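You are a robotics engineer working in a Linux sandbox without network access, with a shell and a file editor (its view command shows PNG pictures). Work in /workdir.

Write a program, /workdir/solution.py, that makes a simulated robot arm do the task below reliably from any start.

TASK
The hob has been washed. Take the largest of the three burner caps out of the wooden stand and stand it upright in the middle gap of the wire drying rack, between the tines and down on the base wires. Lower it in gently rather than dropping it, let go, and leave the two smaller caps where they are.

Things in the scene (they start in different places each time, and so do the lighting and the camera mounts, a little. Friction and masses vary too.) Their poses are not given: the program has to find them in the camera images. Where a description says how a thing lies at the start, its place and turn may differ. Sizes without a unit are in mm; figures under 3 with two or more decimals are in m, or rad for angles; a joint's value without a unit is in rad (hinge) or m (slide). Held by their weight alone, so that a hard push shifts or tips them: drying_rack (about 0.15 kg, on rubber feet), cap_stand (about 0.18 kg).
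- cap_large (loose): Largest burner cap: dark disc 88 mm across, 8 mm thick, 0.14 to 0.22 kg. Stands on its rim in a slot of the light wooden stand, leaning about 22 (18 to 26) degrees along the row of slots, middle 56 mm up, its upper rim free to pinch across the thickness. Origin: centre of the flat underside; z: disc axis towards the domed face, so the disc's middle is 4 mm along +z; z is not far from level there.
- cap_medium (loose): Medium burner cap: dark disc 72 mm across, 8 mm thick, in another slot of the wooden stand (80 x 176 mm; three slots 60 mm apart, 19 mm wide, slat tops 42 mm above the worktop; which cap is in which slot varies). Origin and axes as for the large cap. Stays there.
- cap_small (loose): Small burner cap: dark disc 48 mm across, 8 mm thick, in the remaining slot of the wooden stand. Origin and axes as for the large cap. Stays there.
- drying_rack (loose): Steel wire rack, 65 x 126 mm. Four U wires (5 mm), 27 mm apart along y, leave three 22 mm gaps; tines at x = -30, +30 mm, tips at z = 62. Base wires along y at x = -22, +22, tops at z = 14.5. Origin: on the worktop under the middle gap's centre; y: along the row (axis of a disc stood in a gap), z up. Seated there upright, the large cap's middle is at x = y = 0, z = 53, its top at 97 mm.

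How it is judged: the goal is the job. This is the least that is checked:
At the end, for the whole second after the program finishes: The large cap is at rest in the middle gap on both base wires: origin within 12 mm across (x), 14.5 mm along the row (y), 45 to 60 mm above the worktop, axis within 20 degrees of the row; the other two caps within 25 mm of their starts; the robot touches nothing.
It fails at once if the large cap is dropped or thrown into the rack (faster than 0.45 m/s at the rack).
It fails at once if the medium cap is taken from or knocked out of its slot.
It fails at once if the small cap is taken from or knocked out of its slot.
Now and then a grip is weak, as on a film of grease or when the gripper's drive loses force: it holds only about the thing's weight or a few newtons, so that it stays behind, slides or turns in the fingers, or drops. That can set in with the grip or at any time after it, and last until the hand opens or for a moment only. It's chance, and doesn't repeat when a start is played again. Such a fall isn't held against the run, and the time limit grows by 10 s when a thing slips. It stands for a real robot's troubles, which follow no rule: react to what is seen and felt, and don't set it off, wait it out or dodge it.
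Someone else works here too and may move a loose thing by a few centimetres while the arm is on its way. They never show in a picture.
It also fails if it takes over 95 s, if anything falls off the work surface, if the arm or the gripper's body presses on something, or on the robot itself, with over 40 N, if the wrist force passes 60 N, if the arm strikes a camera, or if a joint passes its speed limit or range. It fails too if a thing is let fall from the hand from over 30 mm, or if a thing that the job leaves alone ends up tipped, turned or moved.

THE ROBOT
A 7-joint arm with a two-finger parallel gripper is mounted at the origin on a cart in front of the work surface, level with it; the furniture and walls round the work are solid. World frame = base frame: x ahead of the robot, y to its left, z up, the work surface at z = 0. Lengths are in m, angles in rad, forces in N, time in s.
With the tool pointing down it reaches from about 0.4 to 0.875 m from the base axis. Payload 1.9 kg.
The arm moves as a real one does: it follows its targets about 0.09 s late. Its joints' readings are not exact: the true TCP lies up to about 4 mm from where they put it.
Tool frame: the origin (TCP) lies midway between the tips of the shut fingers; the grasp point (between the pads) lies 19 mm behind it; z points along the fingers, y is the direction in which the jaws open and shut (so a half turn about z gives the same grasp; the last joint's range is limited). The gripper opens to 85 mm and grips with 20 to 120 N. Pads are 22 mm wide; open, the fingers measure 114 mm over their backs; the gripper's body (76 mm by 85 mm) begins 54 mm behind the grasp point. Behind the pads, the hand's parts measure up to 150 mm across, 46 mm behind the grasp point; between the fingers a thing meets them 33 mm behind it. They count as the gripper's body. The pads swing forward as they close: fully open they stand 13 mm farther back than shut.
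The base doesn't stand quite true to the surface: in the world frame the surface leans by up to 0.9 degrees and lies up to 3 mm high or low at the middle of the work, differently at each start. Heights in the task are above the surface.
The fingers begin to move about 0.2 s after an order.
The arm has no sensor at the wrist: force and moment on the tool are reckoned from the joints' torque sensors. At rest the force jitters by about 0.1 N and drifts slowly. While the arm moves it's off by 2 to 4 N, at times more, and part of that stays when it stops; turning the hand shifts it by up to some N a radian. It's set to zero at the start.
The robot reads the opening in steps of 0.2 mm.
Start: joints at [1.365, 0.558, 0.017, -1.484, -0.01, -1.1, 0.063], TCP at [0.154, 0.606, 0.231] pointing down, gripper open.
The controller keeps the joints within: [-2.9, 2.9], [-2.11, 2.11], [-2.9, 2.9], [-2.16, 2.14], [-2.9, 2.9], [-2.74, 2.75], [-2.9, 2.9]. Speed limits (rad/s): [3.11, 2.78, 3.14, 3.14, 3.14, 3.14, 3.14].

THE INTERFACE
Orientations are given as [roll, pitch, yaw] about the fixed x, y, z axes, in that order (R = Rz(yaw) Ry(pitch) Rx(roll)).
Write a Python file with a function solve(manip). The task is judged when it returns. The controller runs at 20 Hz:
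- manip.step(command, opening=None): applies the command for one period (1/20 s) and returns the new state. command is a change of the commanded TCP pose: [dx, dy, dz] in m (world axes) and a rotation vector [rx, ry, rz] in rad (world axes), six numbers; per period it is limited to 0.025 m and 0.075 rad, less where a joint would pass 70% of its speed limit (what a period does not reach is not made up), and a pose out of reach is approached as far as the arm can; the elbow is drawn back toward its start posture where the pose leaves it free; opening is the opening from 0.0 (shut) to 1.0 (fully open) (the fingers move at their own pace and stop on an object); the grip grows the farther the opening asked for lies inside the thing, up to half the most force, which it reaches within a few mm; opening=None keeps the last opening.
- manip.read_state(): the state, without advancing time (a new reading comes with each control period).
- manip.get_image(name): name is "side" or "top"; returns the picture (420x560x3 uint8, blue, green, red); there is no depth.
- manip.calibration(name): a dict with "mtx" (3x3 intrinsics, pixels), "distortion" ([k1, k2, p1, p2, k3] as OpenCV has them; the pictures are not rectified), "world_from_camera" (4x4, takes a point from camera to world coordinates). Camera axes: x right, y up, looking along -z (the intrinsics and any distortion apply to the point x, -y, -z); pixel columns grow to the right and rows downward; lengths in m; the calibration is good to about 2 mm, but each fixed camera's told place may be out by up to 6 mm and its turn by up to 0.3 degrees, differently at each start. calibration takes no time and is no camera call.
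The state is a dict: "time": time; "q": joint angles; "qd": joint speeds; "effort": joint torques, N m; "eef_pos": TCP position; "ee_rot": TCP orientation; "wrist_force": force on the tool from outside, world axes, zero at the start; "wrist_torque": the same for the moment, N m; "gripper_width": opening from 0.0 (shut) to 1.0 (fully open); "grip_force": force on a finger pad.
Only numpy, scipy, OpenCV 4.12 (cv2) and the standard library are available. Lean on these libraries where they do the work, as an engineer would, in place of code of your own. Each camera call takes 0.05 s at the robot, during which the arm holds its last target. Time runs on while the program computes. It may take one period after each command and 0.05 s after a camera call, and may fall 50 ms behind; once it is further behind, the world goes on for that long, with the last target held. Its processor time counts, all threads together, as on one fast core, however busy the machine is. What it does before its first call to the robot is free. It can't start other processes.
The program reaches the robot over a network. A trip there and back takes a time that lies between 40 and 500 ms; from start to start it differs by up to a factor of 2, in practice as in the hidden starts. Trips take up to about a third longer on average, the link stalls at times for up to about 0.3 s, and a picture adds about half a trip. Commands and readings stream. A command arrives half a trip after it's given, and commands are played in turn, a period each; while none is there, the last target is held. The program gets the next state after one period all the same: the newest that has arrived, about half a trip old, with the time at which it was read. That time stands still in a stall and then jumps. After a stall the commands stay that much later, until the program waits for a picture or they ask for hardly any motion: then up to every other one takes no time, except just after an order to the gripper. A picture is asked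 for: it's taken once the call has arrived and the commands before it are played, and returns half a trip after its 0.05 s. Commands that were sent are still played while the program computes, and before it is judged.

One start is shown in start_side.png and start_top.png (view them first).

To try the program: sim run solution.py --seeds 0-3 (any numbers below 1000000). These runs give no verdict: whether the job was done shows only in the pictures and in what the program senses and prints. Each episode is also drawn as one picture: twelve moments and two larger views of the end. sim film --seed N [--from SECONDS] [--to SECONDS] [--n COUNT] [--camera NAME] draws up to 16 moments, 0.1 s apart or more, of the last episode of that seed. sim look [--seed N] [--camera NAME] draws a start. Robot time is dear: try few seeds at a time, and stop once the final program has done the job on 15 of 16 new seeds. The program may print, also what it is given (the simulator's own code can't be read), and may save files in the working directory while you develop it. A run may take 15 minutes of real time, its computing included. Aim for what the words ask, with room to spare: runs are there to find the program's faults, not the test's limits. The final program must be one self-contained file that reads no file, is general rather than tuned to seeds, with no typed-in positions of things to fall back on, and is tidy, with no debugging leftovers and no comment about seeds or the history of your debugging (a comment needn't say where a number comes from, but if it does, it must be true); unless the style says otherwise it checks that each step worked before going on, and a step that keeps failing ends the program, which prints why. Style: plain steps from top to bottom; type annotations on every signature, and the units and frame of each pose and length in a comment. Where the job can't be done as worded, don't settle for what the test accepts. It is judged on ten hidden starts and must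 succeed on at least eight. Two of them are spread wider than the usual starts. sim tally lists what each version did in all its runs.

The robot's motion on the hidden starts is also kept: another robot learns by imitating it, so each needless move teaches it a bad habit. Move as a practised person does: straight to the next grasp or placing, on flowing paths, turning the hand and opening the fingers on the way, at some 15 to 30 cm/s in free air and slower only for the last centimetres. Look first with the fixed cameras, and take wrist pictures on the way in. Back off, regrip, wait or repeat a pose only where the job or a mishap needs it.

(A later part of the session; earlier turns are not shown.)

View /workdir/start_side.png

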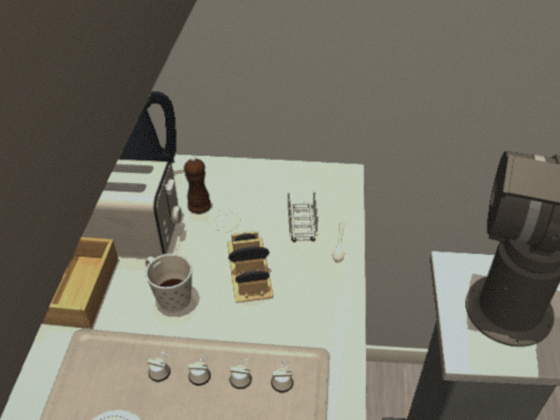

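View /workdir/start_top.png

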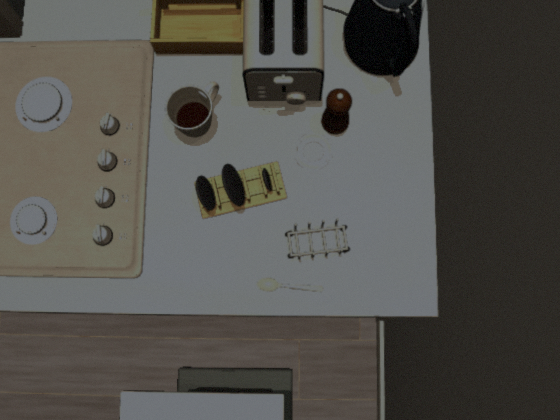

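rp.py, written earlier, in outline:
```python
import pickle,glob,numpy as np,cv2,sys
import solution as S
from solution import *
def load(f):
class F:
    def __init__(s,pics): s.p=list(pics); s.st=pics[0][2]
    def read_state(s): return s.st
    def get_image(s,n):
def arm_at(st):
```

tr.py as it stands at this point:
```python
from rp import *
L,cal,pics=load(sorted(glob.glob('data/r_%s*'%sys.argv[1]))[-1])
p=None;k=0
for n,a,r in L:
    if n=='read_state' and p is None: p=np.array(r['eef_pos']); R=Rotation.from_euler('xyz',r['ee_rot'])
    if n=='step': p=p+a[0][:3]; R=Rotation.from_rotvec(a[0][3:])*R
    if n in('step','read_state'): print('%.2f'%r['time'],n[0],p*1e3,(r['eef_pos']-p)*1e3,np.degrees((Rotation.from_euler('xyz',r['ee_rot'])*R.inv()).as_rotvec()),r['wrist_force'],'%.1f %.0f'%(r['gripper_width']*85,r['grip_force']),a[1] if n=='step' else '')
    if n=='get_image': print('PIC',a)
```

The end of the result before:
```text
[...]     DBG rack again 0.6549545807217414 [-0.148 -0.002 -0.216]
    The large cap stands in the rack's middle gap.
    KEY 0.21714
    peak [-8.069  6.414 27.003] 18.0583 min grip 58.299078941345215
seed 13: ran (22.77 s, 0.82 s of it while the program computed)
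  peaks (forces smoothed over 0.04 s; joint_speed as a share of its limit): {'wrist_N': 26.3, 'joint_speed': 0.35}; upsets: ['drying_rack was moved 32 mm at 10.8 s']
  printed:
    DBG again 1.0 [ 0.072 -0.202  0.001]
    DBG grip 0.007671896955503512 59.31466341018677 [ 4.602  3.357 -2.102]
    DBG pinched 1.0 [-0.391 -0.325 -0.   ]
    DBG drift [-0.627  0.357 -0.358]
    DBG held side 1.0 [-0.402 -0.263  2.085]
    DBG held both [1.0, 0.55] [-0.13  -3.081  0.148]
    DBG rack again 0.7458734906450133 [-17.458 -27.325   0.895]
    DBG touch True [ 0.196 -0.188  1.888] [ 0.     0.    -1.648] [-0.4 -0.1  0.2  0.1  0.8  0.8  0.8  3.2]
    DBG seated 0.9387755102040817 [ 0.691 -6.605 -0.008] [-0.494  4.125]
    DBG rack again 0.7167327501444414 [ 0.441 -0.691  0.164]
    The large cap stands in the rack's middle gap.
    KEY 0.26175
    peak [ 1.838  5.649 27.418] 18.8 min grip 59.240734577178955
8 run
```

```bash
cd /workdir; ls pics; python3 - <<'E'
import cv2,glob,numpy as np
t=[]
for s in (6,8,12,13):
    im=cv2.imread(sorted(glob.glob('pics/film_*_%d.png'%s))[-1]); t.append(np.hstack([im[760:1000,130:480],im[820:1060,740:1000]]))
cv2.imwrite('z.png',cv2.resize(np.vstack([np.hstack(t[:2]),np.hstack(t[2:])]),None,fx=1.6,fy=1.6,interpolation=cv2.INTER_CUBIC))
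E
python3 - <<'E'
from rp import *
for key,t in(('0.23218',10.7),('0.23763',9.8),('0.26175',10.8),('0.23217',6.9),('0.23064',5.7)):
    L,cal,pics=load(sorted(glob.glob('data/r_%s*'%key))[-1]); st=[r for n,a,r in L if n=='step']
    r=min(st,key=lambda r:abs(r['time']-t)); print(t,r['eef_pos']*1e3,'rack',st[-1]['eef_pos']*1e3,[round(p[2]['time'],1) for p in pics])
L,cal,pics=load(sorted(glob.glob('data/r_0.24139*'))[-1]); print([(round(r['time'],2),round(r['gripper_width']*85,1),round(r['grip_force'])) for n,a,r in L if n in('step','read_state') and 7.5<r['time']<12])
for k in('0.23218','0.23763'):
  L,cal,pics=load(sorted(glob.glob('data/r_%s*'%k))[-1]); print([(round(r['time'],2),round(r['gripper_width']*85,1),round(r['grip_force'])) for n,a,r in L if n in('step','read_state') and 0<r['grip_force']<55])
E
```

View /workdir/z.png

```text
film_19_0.png
film_19_1.png
film_19_2.png
film_20_3.png
film_26_0.png
film_26_1.png
film_26_2.png
film_26_3.png
film_26_4.png
film_26_5.png
film_34_10.png
film_34_11.png
film_34_12.png
film_34_13.png
film_34_6.png
film_34_7.png
film_34_8.png
film_34_9.png
look_1.png
look_2.png
10.7 [512.99 -57.99 173.3 ] rack [525.85   5.95 130.09] [0.4, 0.9, 6.5, 8.8, 11.9, 12.4, 18.9]
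9.8 [ 580.31 -284.25  170.13] rack [ 582.1  -354.62  136.98] [0.3, 0.7, 5.5, 7.7, 10.9, 11.4, 18.7]
10.8 [ 532.87 -174.33  179.81] rack [ 443.54 -387.01  104.48] [0.5, 1.2, 6.7, 9.2, 12.6, 13.2, 21.0]
6.9 [ 521.9  -157.87  125.95] rack [586.7  -12.42 112.  ] [0.4, 1.1, 6.2, 8.4, 11.1, 11.7, 20.1]
5.7 [556.44 -59.18 188.58] rack [ 550.76 -251.66  115.73] [0.4, 1.1, 6.7, 8.8, 11.6, 12.3, 20.3]
[(7.54, 44.0, 0), (7.59, 44.0, 0), (7.63, 44.0, 0), (7.67, 44.0, 0), (7.72, 44.0, 0), (7.78, 44.0, 0), (7.81, 44.0, 0), (8.46, 8.2, 8), (8.51, 8.2, 6), (8.56, 8.2, 6), (8.59, 8.2, 6), (8.64, 8.2, 6), (8.68, 8.2, 6), (8.73, 8.2, 6), (8.8, 8.2, 6), (8.86, 8.2, 6), (8.91, 8.2, 6), (8.94, 8.2, 6), (8.99, 8.2, 6), (9.04, 8.2, 6), (9.09, 8.2, 6), (9.15, 8.2, 6), (9.19, 8.2, 6), (9.24, 8.2, 6), (9.27, 8.2, 6), (9.3, 8.2, 6), (9.35, 8.2, 6), (9.45, 8.2, 6), (9.5, 8.2, 6), (9.53, 10.7, 0), (9.57, 17.8, 0), (9.63, 26.6, 0), (9.68, 33.9, 0), (9.75, 43.2, 0), (9.78, 44.0, 0), (9.83, 44.0, 0), (9.91, 44.0, 0), (9.96, 44.0, 0), (10.0, 44.0, 0), (10.04, 44.0, 0), (10.09, 44.0, 0), (10.15, 44.0, 0), (10.68, 7.7, 59), (10.73, 7.7, 59), (10.78, 7.7, 59), (10.83, 7.7, 59), (10.88, 7.7, 59), (10.9, 7.7, 59), (10.95, 7.7, 59), (10.98, 7.7, 59), (11.03, 7.7, 59), (11.13, 7.7, 59), (11.18, 7.7, 59), (11.23, 7.7, 59), (11.29, 7.7, 59), (11.34, 7.7, 59), (11.37, 7.7, 59), (11.37, 7.7, 59), (11.37, 7.7, 59), (11.37, 7.7, 59), (11.37, 7.7, 59), (11.63, 7.7, 59), (11.68, 7.7, 59), (11.73, 7.7, 59), (11.79, 7.7, 59), (11.84, 7.7, 59), (11.87, 7.7, 59), (11.92, 7.7, 59), (11.93, 7.7, 59)]
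[(15.0, 7.9, 43), (15.08, 8.0, 16), (15.09, 8.0, 16)]
[(16.88, 8.0, 28)]
```

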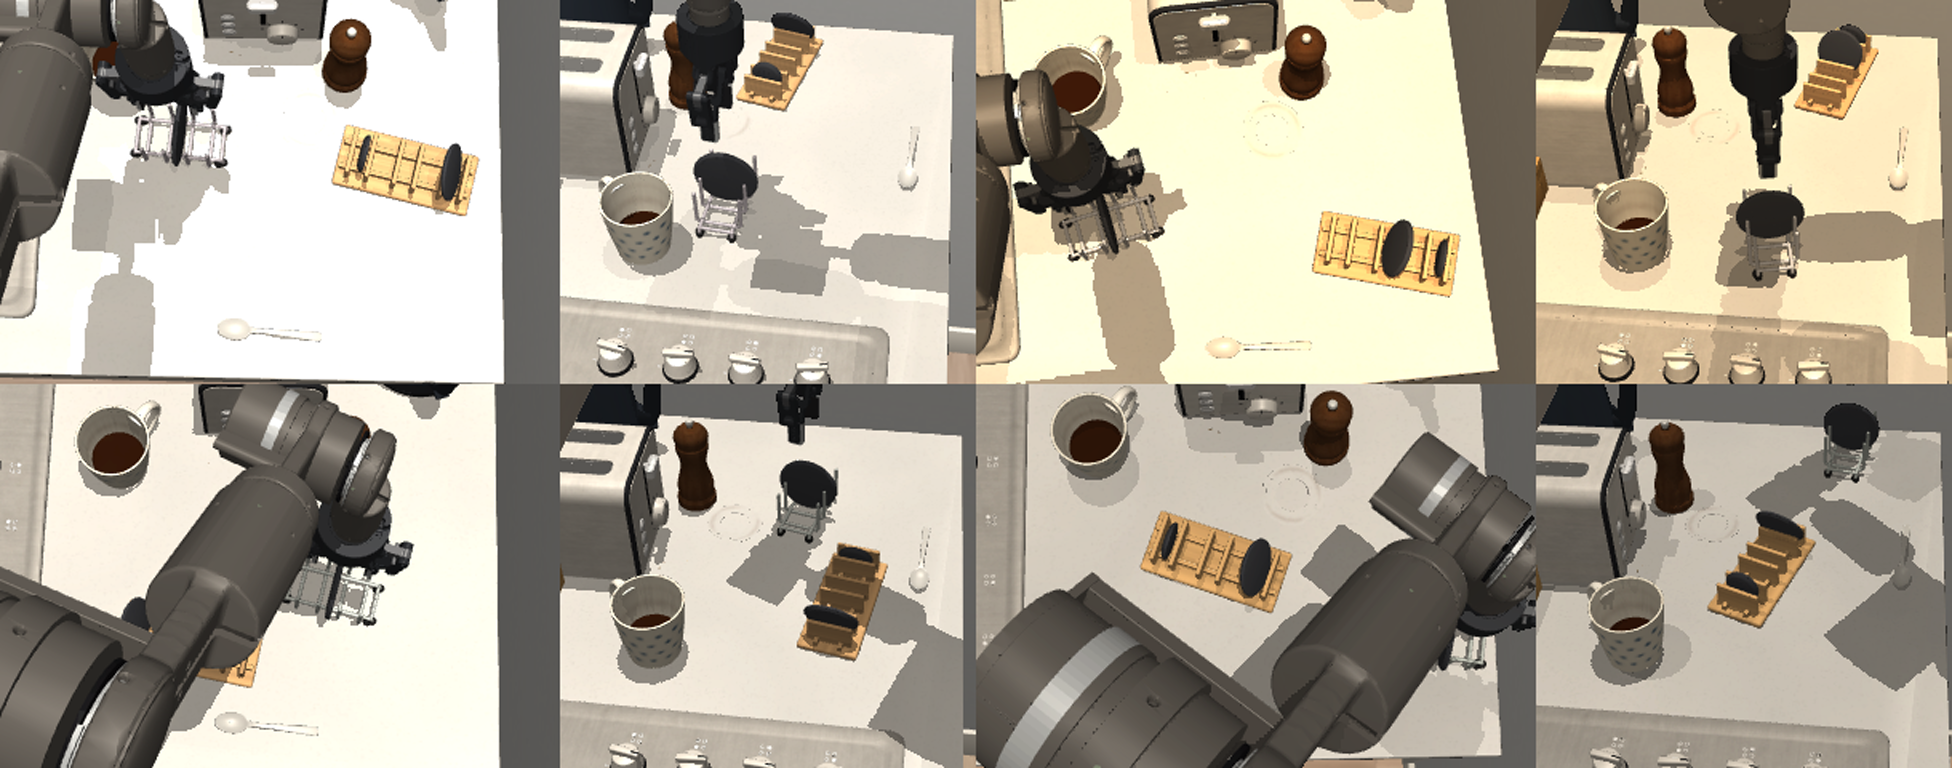

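```bash
cd /workdir; sim film --seed 8 --from 7.2 --to 10.2 --n 16 --camera top; sim film --seed 8 --from 7.2 --to 10.2 --n 16 --camera side; ls -t pics | head -3;  python3 tr.py 0.23218 | awk '$1>7.3 && $1<10.2 || /PIC/'
```

```text
picture: /workdir/pics/part_0_8.png
picture: /workdir/pics/part_1_8.png
part_1_8.png
part_0_8.png
film_34_13.png
PIC ('top',)
PIC ('side',)
PIC ('side',)
7.38 s [ 481.07 -265.63   74.91] [ 6.46 18.1  47.16] [-0.04 -0.38  0.07] [-0.75  5.51  0.19] 44.0 0 None
7.38 s [ 480.66 -267.03   71.42] [ 6.71 19.17 49.66] [-0.04 -0.36  0.07] [-0.44  5.8   0.54] 44.0 0 None
7.43 s [ 480.34 -268.16   68.63] [ 5.97 18.16 46.29] [-0.03 -0.26  0.05] [-0.35  7.66  0.55] 44.0 0 None
7.53 s [ 480.1  -269.     66.53] [ 4.26 14.8  36.91] [-0.02 -0.09  0.02] [-0.53  7.14  0.91] 44.0 0 None
7.57 s [ 479.93 -269.57   65.11] [ 3.7  13.44 33.39] [-0.02 -0.05  0.  ] [-0.67  8.25  0.56] 44.0 0 None
7.62 s [ 479.83 -269.92   64.25] [ 3.03 11.51 28.6 ] [-0.02 -0.03 -0.01] [-0.77  7.2   0.73] 44.0 0 None
7.67 s [ 479.78 -270.1    63.8 ] [ 2.3   9.16 22.86] [-0.03 -0.02 -0.02] [-0.93  7.5   0.16] 44.0 0 None
7.71 s [ 479.76 -270.17   63.64] [ 1.91  7.88 19.72] [-0.03 -0.02 -0.03] [-1.79  7.41 -0.06] 44.0 0 None
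7.72 s [ 479.76 -270.17   63.61] [ 1.72  7.25 18.15] [-0.03 -0.02 -0.03] [-0.88  8.03 -0.22] 44.0 0 None
7.78 s [ 479.76 -270.17   63.61] [ 1.17  5.47 13.72] [-0.02 -0.01 -0.03] [-0.79  6.98 -0.36] 44.0 0 0.0
7.85 s [ 479.76 -270.17   63.61] [0.48 3.28 8.21] [-0.02  0.   -0.01] [-0.7   7.09  0.21] 44.0 0 0.0
7.92 s [ 479.76 -270.17   63.61] [0.04 1.72 4.3 ] [-0.02  0.01  0.01] [-0.16  6.66  0.02] 44.0 0 0.0
7.97 s [ 479.76 -270.17   63.61] [-0.1   1.03  2.6 ] [-0.02 -0.    0.01] [-0.47  6.66  0.54] 44.0 0 0.0
8.03 s [ 479.76 -270.17   63.61] [-0.13  0.6   1.57] [-0.02 -0.02  0.01] [-0.51  6.48  0.23] 44.0 0 0.0
8.07 s [ 479.76 -270.17   63.61] [-0.06  0.37  1.08] [-0.02 -0.05  0.02] [-0.7   6.02  0.59] 44.0 0 0.0
8.12 s [ 479.76 -270.17   63.61] [0.06 0.29 0.94] [-0.03 -0.07  0.03] [-0.96  6.01  0.79] 44.0 0 0.0
8.16 s [ 479.76 -270.17   63.61] [0.1  0.29 0.85] [-0.03 -0.07  0.03] [-0.7   5.87  0.57] 44.0 0 0.0
8.21 s [ 479.76 -270.17   63.61] [0.12 0.33 0.74] [-0.03 -0.07  0.04] [-0.86  5.78  0.55] 44.0 0 0.0
8.26 s [ 479.76 -270.17   63.61] [0.11 0.39 0.64] [-0.03 -0.06  0.05] [-0.82  6.01  0.11] 44.0 0 0.0
PIC ('top',)
8.81 r [ 479.76 -270.17   63.61] [-0.53  0.17 -0.25] [-0.03  0.04  0.  ] [-0.42  6.65 -1.68] 7.7 60 
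8.86 s [ 479.78 -270.11   63.82] [-0.54  0.11 -0.45] [-0.03  0.04  0.  ] [-0.5   6.76 -1.54] 7.7 60 None
8.90 s [ 479.84 -269.9    64.44] [-0.61 -0.1  -1.08] [-0.03  0.04  0.  ] [-0.52  6.81 -1.77] 7.7 60 None
8.95 s [ 479.96 -269.49   65.73] [-0.72 -0.52 -2.34] [-0.03  0.03  0.  ] [-0.53  6.8  -1.9 ] 7.7 60 None
9.02 s [ 480.16 -268.77   67.92] [-0.77 -1.24 -4.21] [-0.03 -0.    0.  ] [-0.02  6.32 -2.17] 7.7 60 None
9.07 s [ 480.47 -267.69   71.24] [-0.94 -2.33 -7.25] [-0.03 -0.04  0.  ] [ 0.09  6.3  -2.19] 7.7 60 None
9.12 s [ 480.89 -266.23   75.73] [ -1.25  -3.79 -11.51] [-0.03 -0.06  0.  ] [ 0.16  6.13 -2.37] 7.7 60 None
9.13 s [ 481.43 -264.38   81.41] [ -1.74  -5.64 -17.13] [-0.03 -0.07  0.  ] [ 0.43  6.08 -2.47] 7.7 60 None
9.16 s [ 482.07 -262.15   88.28] [ -2.35  -7.87 -23.91] [-0.03 -0.08  0.  ] [ 0.19  6.32 -2.5 ] 7.7 60 None
9.21 s [ 482.82 -259.53   96.32] [ -2.95 -10.4  -31.79] [-0.03 -0.11 -0.01] [-0.37  5.91 -2.5 ] 7.7 60 None
9.30 s [ 483.69 -256.53  105.55] [ -3.12 -13.12 -40.49] [-0.04 -0.16  0.1 ] [-1.01  6.12 -2.7 ] 7.7 60 None
9.34 s [ 484.66 -253.14  115.97] [ -3.84 -16.47 -50.5 ] [-0.05 -0.22  0.09] [-1.25  6.33 -3.03] 7.7 60 None
9.41 s [ 485.73 -249.41  127.43] [ -5.33 -20.02 -60.42] [-0.19 -0.18 -0.22] [-0.38  7.23 -3.61] 7.7 60 None
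9.46 s [ 486.94 -244.87  139.47] [ -7.83 -24.32 -70.16] [-0.54 -0.02 -0.9 ] [-1.26  7.36 -3.83] 7.7 60 None
9.52 s [ 488.52 -236.52  149.94] [-10.91 -31.94 -76.49] [-1.11  0.16 -1.92] [-1.27  6.81 -4.63] 7.7 60 None
9.55 s [ 490.31 -225.28  157.81] [-13.39 -42.11 -81.29] [-1.89  0.28 -3.14] [-0.71  7.27 -5.36] 7.7 60 None
9.62 s [ 492.12 -212.85  163.38] [-16.44 -51.   -79.22] [-2.79  0.51 -4.55] [-0.13  6.31 -3.93] 7.7 60 None
9.64 s [ 493.87 -200.18  167.28] [-18.43 -62.04 -79.69] [-3.85  0.63 -6.09] [-2.11  6.36 -3.56] 7.7 60 None
9.69 s [ 495.53 -187.68  170.01] [-19.44 -71.25 -74.43] [-4.96  0.71 -7.68] [-0.51  5.79 -3.67] 7.7 60 None
9.77 s [ 497.11 -175.55  171.92] [-19.05 -78.23 -61.99] [-6.1   0.74 -9.23] [-0.19  6.63 -3.  ] 7.7 60 None
9.81 s [ 498.6  -163.86  173.23] [-19.73 -87.26 -54.13] [ -7.23   0.77 -10.87] [-0.47  6.94 -3.34] 7.7 60 None
9.85 s [ 500.04 -152.43  174.12] [-20.56 -95.99 -45.21] [ -8.27   0.81 -12.34] [-0.9   6.08 -3.56] 7.7 60 None
9.89 s [ 501.44 -141.11  174.67] [ -21.02 -103.31  -36.02] [ -9.15   0.82 -13.57] [-0.85  4.81 -2.81] 7.7 60 None
9.93 s [ 502.84 -129.72  174.95] [ -20.93 -108.83  -27.22] [ -9.89   0.78 -14.52] [-1.62  5.77 -2.98] 7.7 60 None
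10.00 s [ 504.25 -118.09  174.99] [ -19.1  -107.59  -15.32] [-10.19   0.65 -14.41] [-2.14  5.58 -3.24] 7.7 60 None
10.05 s [ 505.69 -106.29  174.76] [ -16.89 -108.     -8.25] [-10.5    0.47 -14.42] [-1.76  5.59 -1.39] 7.7 60 None
10.11 s [507.13 -94.46 174.22] [ -13.49 -105.03   -2.1 ] [-10.3    0.16 -14.11] [-1.9   5.93 -2.44] 7.7 60 None
10.17 s [508.54 -82.81 173.3 ] [ -10.15 -102.12    2.83] [ -9.98  -0.13 -13.54] [-0.31  5.47 -0.92] 7.7 60 None
PIC ('top',)
PIC ('side',)
PIC ('side',)
```

View /workdir/pics/part_0_8.png

View /workdir/pics/part_1_8.png

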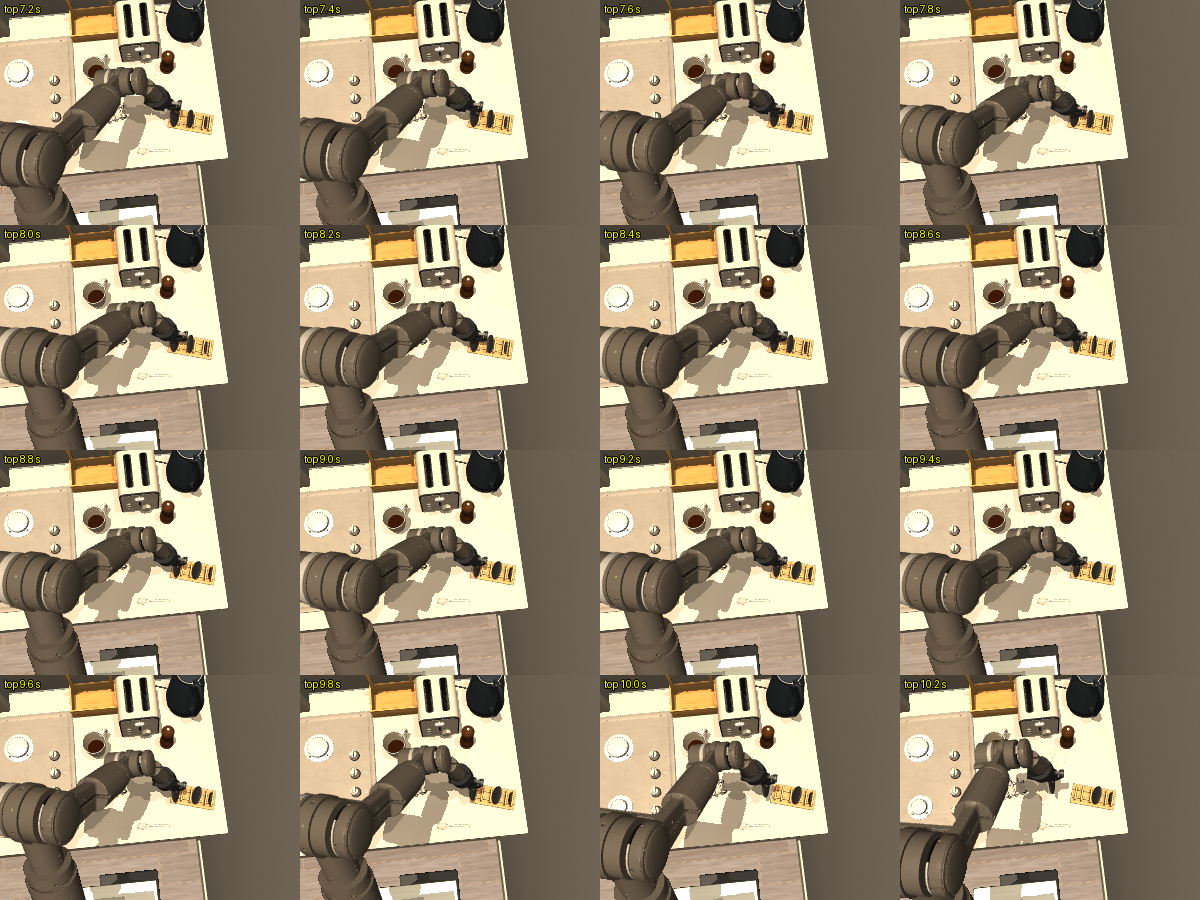

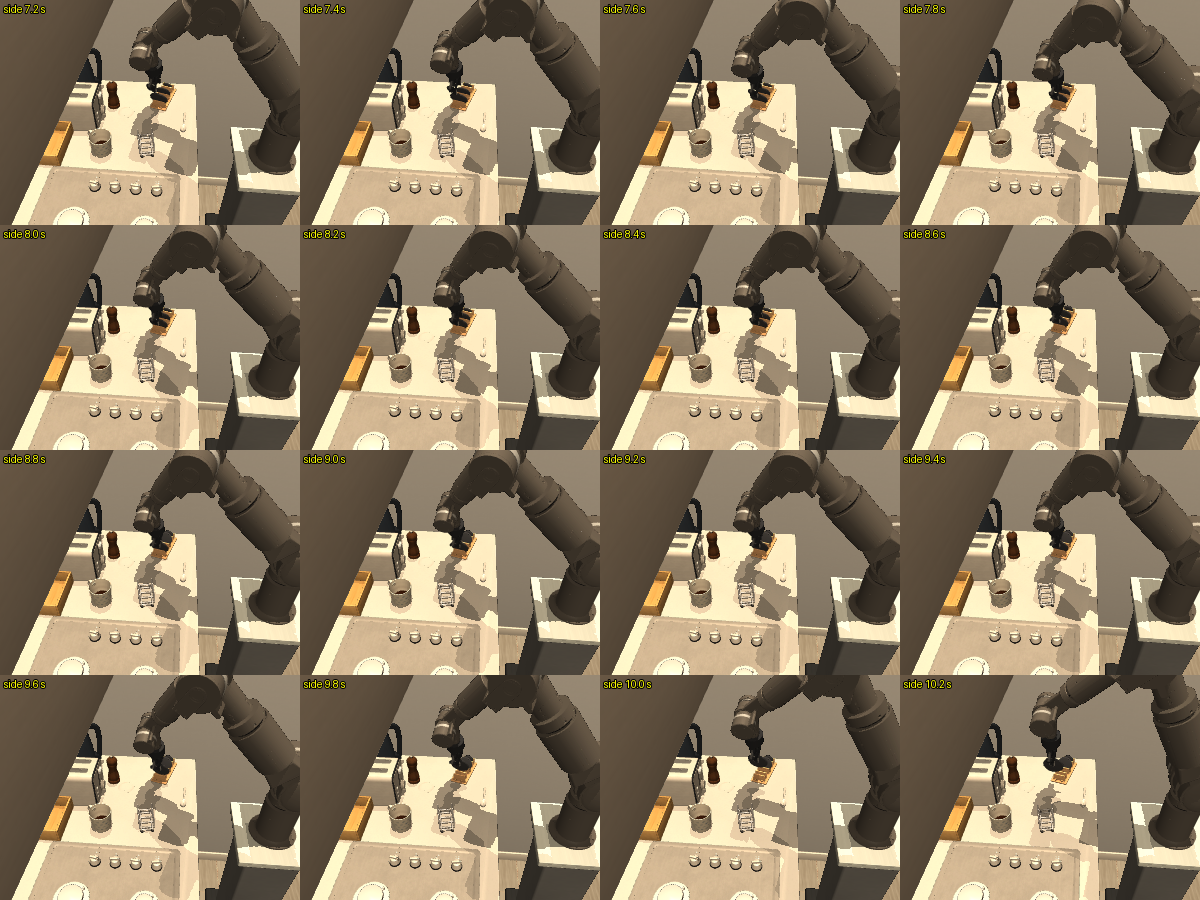

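```bash
cd /workdir; cat > st.py <<'E'
from rp import *
import builtins,time,os
S.print=lambda *a:None
cv2.setNumThreads(1)
rng=np.random.default_rng(0); out=[]
def one(f):
    L,cal,pics=load(f)
    if len(pics)<7: return
    sc=survey(Arm(F(pics)),Camera('top',cal['top']),Camera('side',cal['side']))
    a=arm_at(pics[2][2]); v=View(sc.side_at_stand,pics[2][1]); E=[];t=time.process_time()
    def pert():
        r=rng.uniform(.012,.045); b=rng.uniform(0,6.28); return np.array([r*np.cos(b),r*np.sin(b),rng.uniform(-.2,.2)])
    for k in range(N):
        d=pert(); c=find_cap_again(v,replace(sc.cap,middle=sc.cap.middle+[d[0],d[1],0],yaw=sc.cap.yaw+d[2]),a.bulk(sc.offset))
        E.append([99]*3 if c is None else np.r_[(c.middle-sc.cap.middle)[:2]*1e3,np.degrees(c.yaw-sc.cap.yaw)+(50 if c.lean<0 else 0)])
    E=np.array(E); s='%s cap bad %d med %s t %.2f'%(f[7:14],(np.abs(E).max(1)>5).sum(),np.median(np.abs(E),0),(time.process_time()-t)/N)
    i=[k for k in range(3,len(pics)) if pics[k][0]=='side'][0]
    a=arm_at(pics[i][2]); sd=View(sc.side_at_rack,pics[i][1]); cap=find_held_cap(sd,View(sc.top,pics[i-1][1]),held_cap(a,sc),a.bulk(sc.offset))
    ref=find_rack_again(sd,sc.rack,cap); E=[];t=time.process_time()
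    for k in range(N):
        r=find_rack_again(sd,replace(ref,pose=ref.pose+pert()),cap); E.append([99]*3 if r is None else (r.pose-ref.pose)*[1e3,1e3,57.3])
    E=np.array(E); return s+' | rack bad %d med %s max %s t %.2f'%((np.abs(E).max(1)>3).sum(),np.median(np.abs(E),0),np.abs(E).max(0),(time.process_time()-t)/N)
N=10
from multiprocessing import Pool
for r in Pool(4).map(one,sorted(glob.glob('data/r_*'))): print(r)
E
OMP_NUM_THREADS=1 python3 st.py
```

```text
0.21714 cap bad 8 med [ 2.47 41.32  8.31] t 0.18 | rack bad 0 med [0.09 0.29 0.38] max [0.1  0.37 0.4 ] t 0.49
0.21921 cap bad 2 med [0.58 0.31 1.51] t 0.18 | rack bad 0 med [0.04 0.32 0.3 ] max [0.06 0.34 0.32] t 0.50
0.22654 cap bad 1 med [3.1  1.79 1.44] t 0.12 | rack bad 0 med [0.05 1.   0.71] max [0.31 2.88 0.76] t 0.32
0.23064 cap bad 1 med [3.55 1.85 3.3 ] t 0.11 | rack bad 0 med [0.02 0.12 0.04] max [0.24 0.45 0.34] t 0.43
0.23217 cap bad 0 med [0.2  1.63 1.39] t 0.12 | rack bad 0 med [0.01 0.02 0.02] max [0.04 0.07 0.04] t 0.27
0.23218 cap bad 3 med [0.24 0.43 1.  ] t 0.17 | rack bad 0 med [0.   0.01 0.01] max [0.01 0.03 0.02] t 0.46
0.23763 cap bad 6 med [2.8  0.97 7.26] t 0.18 | rack bad 0 med [0.02 0.05 0.01] max [0.06 0.22 0.02] t 0.43
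0.24139 cap bad 0 med [2.12 0.12 3.08] t 0.11 | rack bad 0 med [0.09 1.13 0.32] max [0.1  1.26 0.36] t 0.30
0.24870 cap bad 1 med [0.33 1.33 0.35] t 0.12 | rack bad 0 med [0.01 0.32 0.03] max [0.08 0.62 0.04] t 0.31
0.25012 cap bad 1 med [0.92 0.44 2.17] t 0.12 | rack bad 0 med [0.19 0.41 0.08] max [0.23 0.43 0.09] t 0.41
0.25287 cap bad 6 med [20.15  7.2   5.99] t 0.19 | rack bad 0 med [0.03 0.47 0.17] max [0.04 0.51 0.19] t 0.44
0.26175 cap bad 3 med [1.62 0.39 1.52] t 0.12 | rack bad 0 med [0.01 0.13 0.01] max [0.03 0.21 0.03] t 0.28
0.26363 cap bad 1 med [0.78 1.73 0.6 ] t 0.18 | rack bad 0 med [0.03 0.12 0.48] max [0.04 0.22 0.49] t 0.36
0.26634 cap bad 4 med [1.76 0.72 3.99] t 0.13 | rack bad 0 med [0.02 0.16 0.25] max [0.03 0.24 0.28] t 0.30
```

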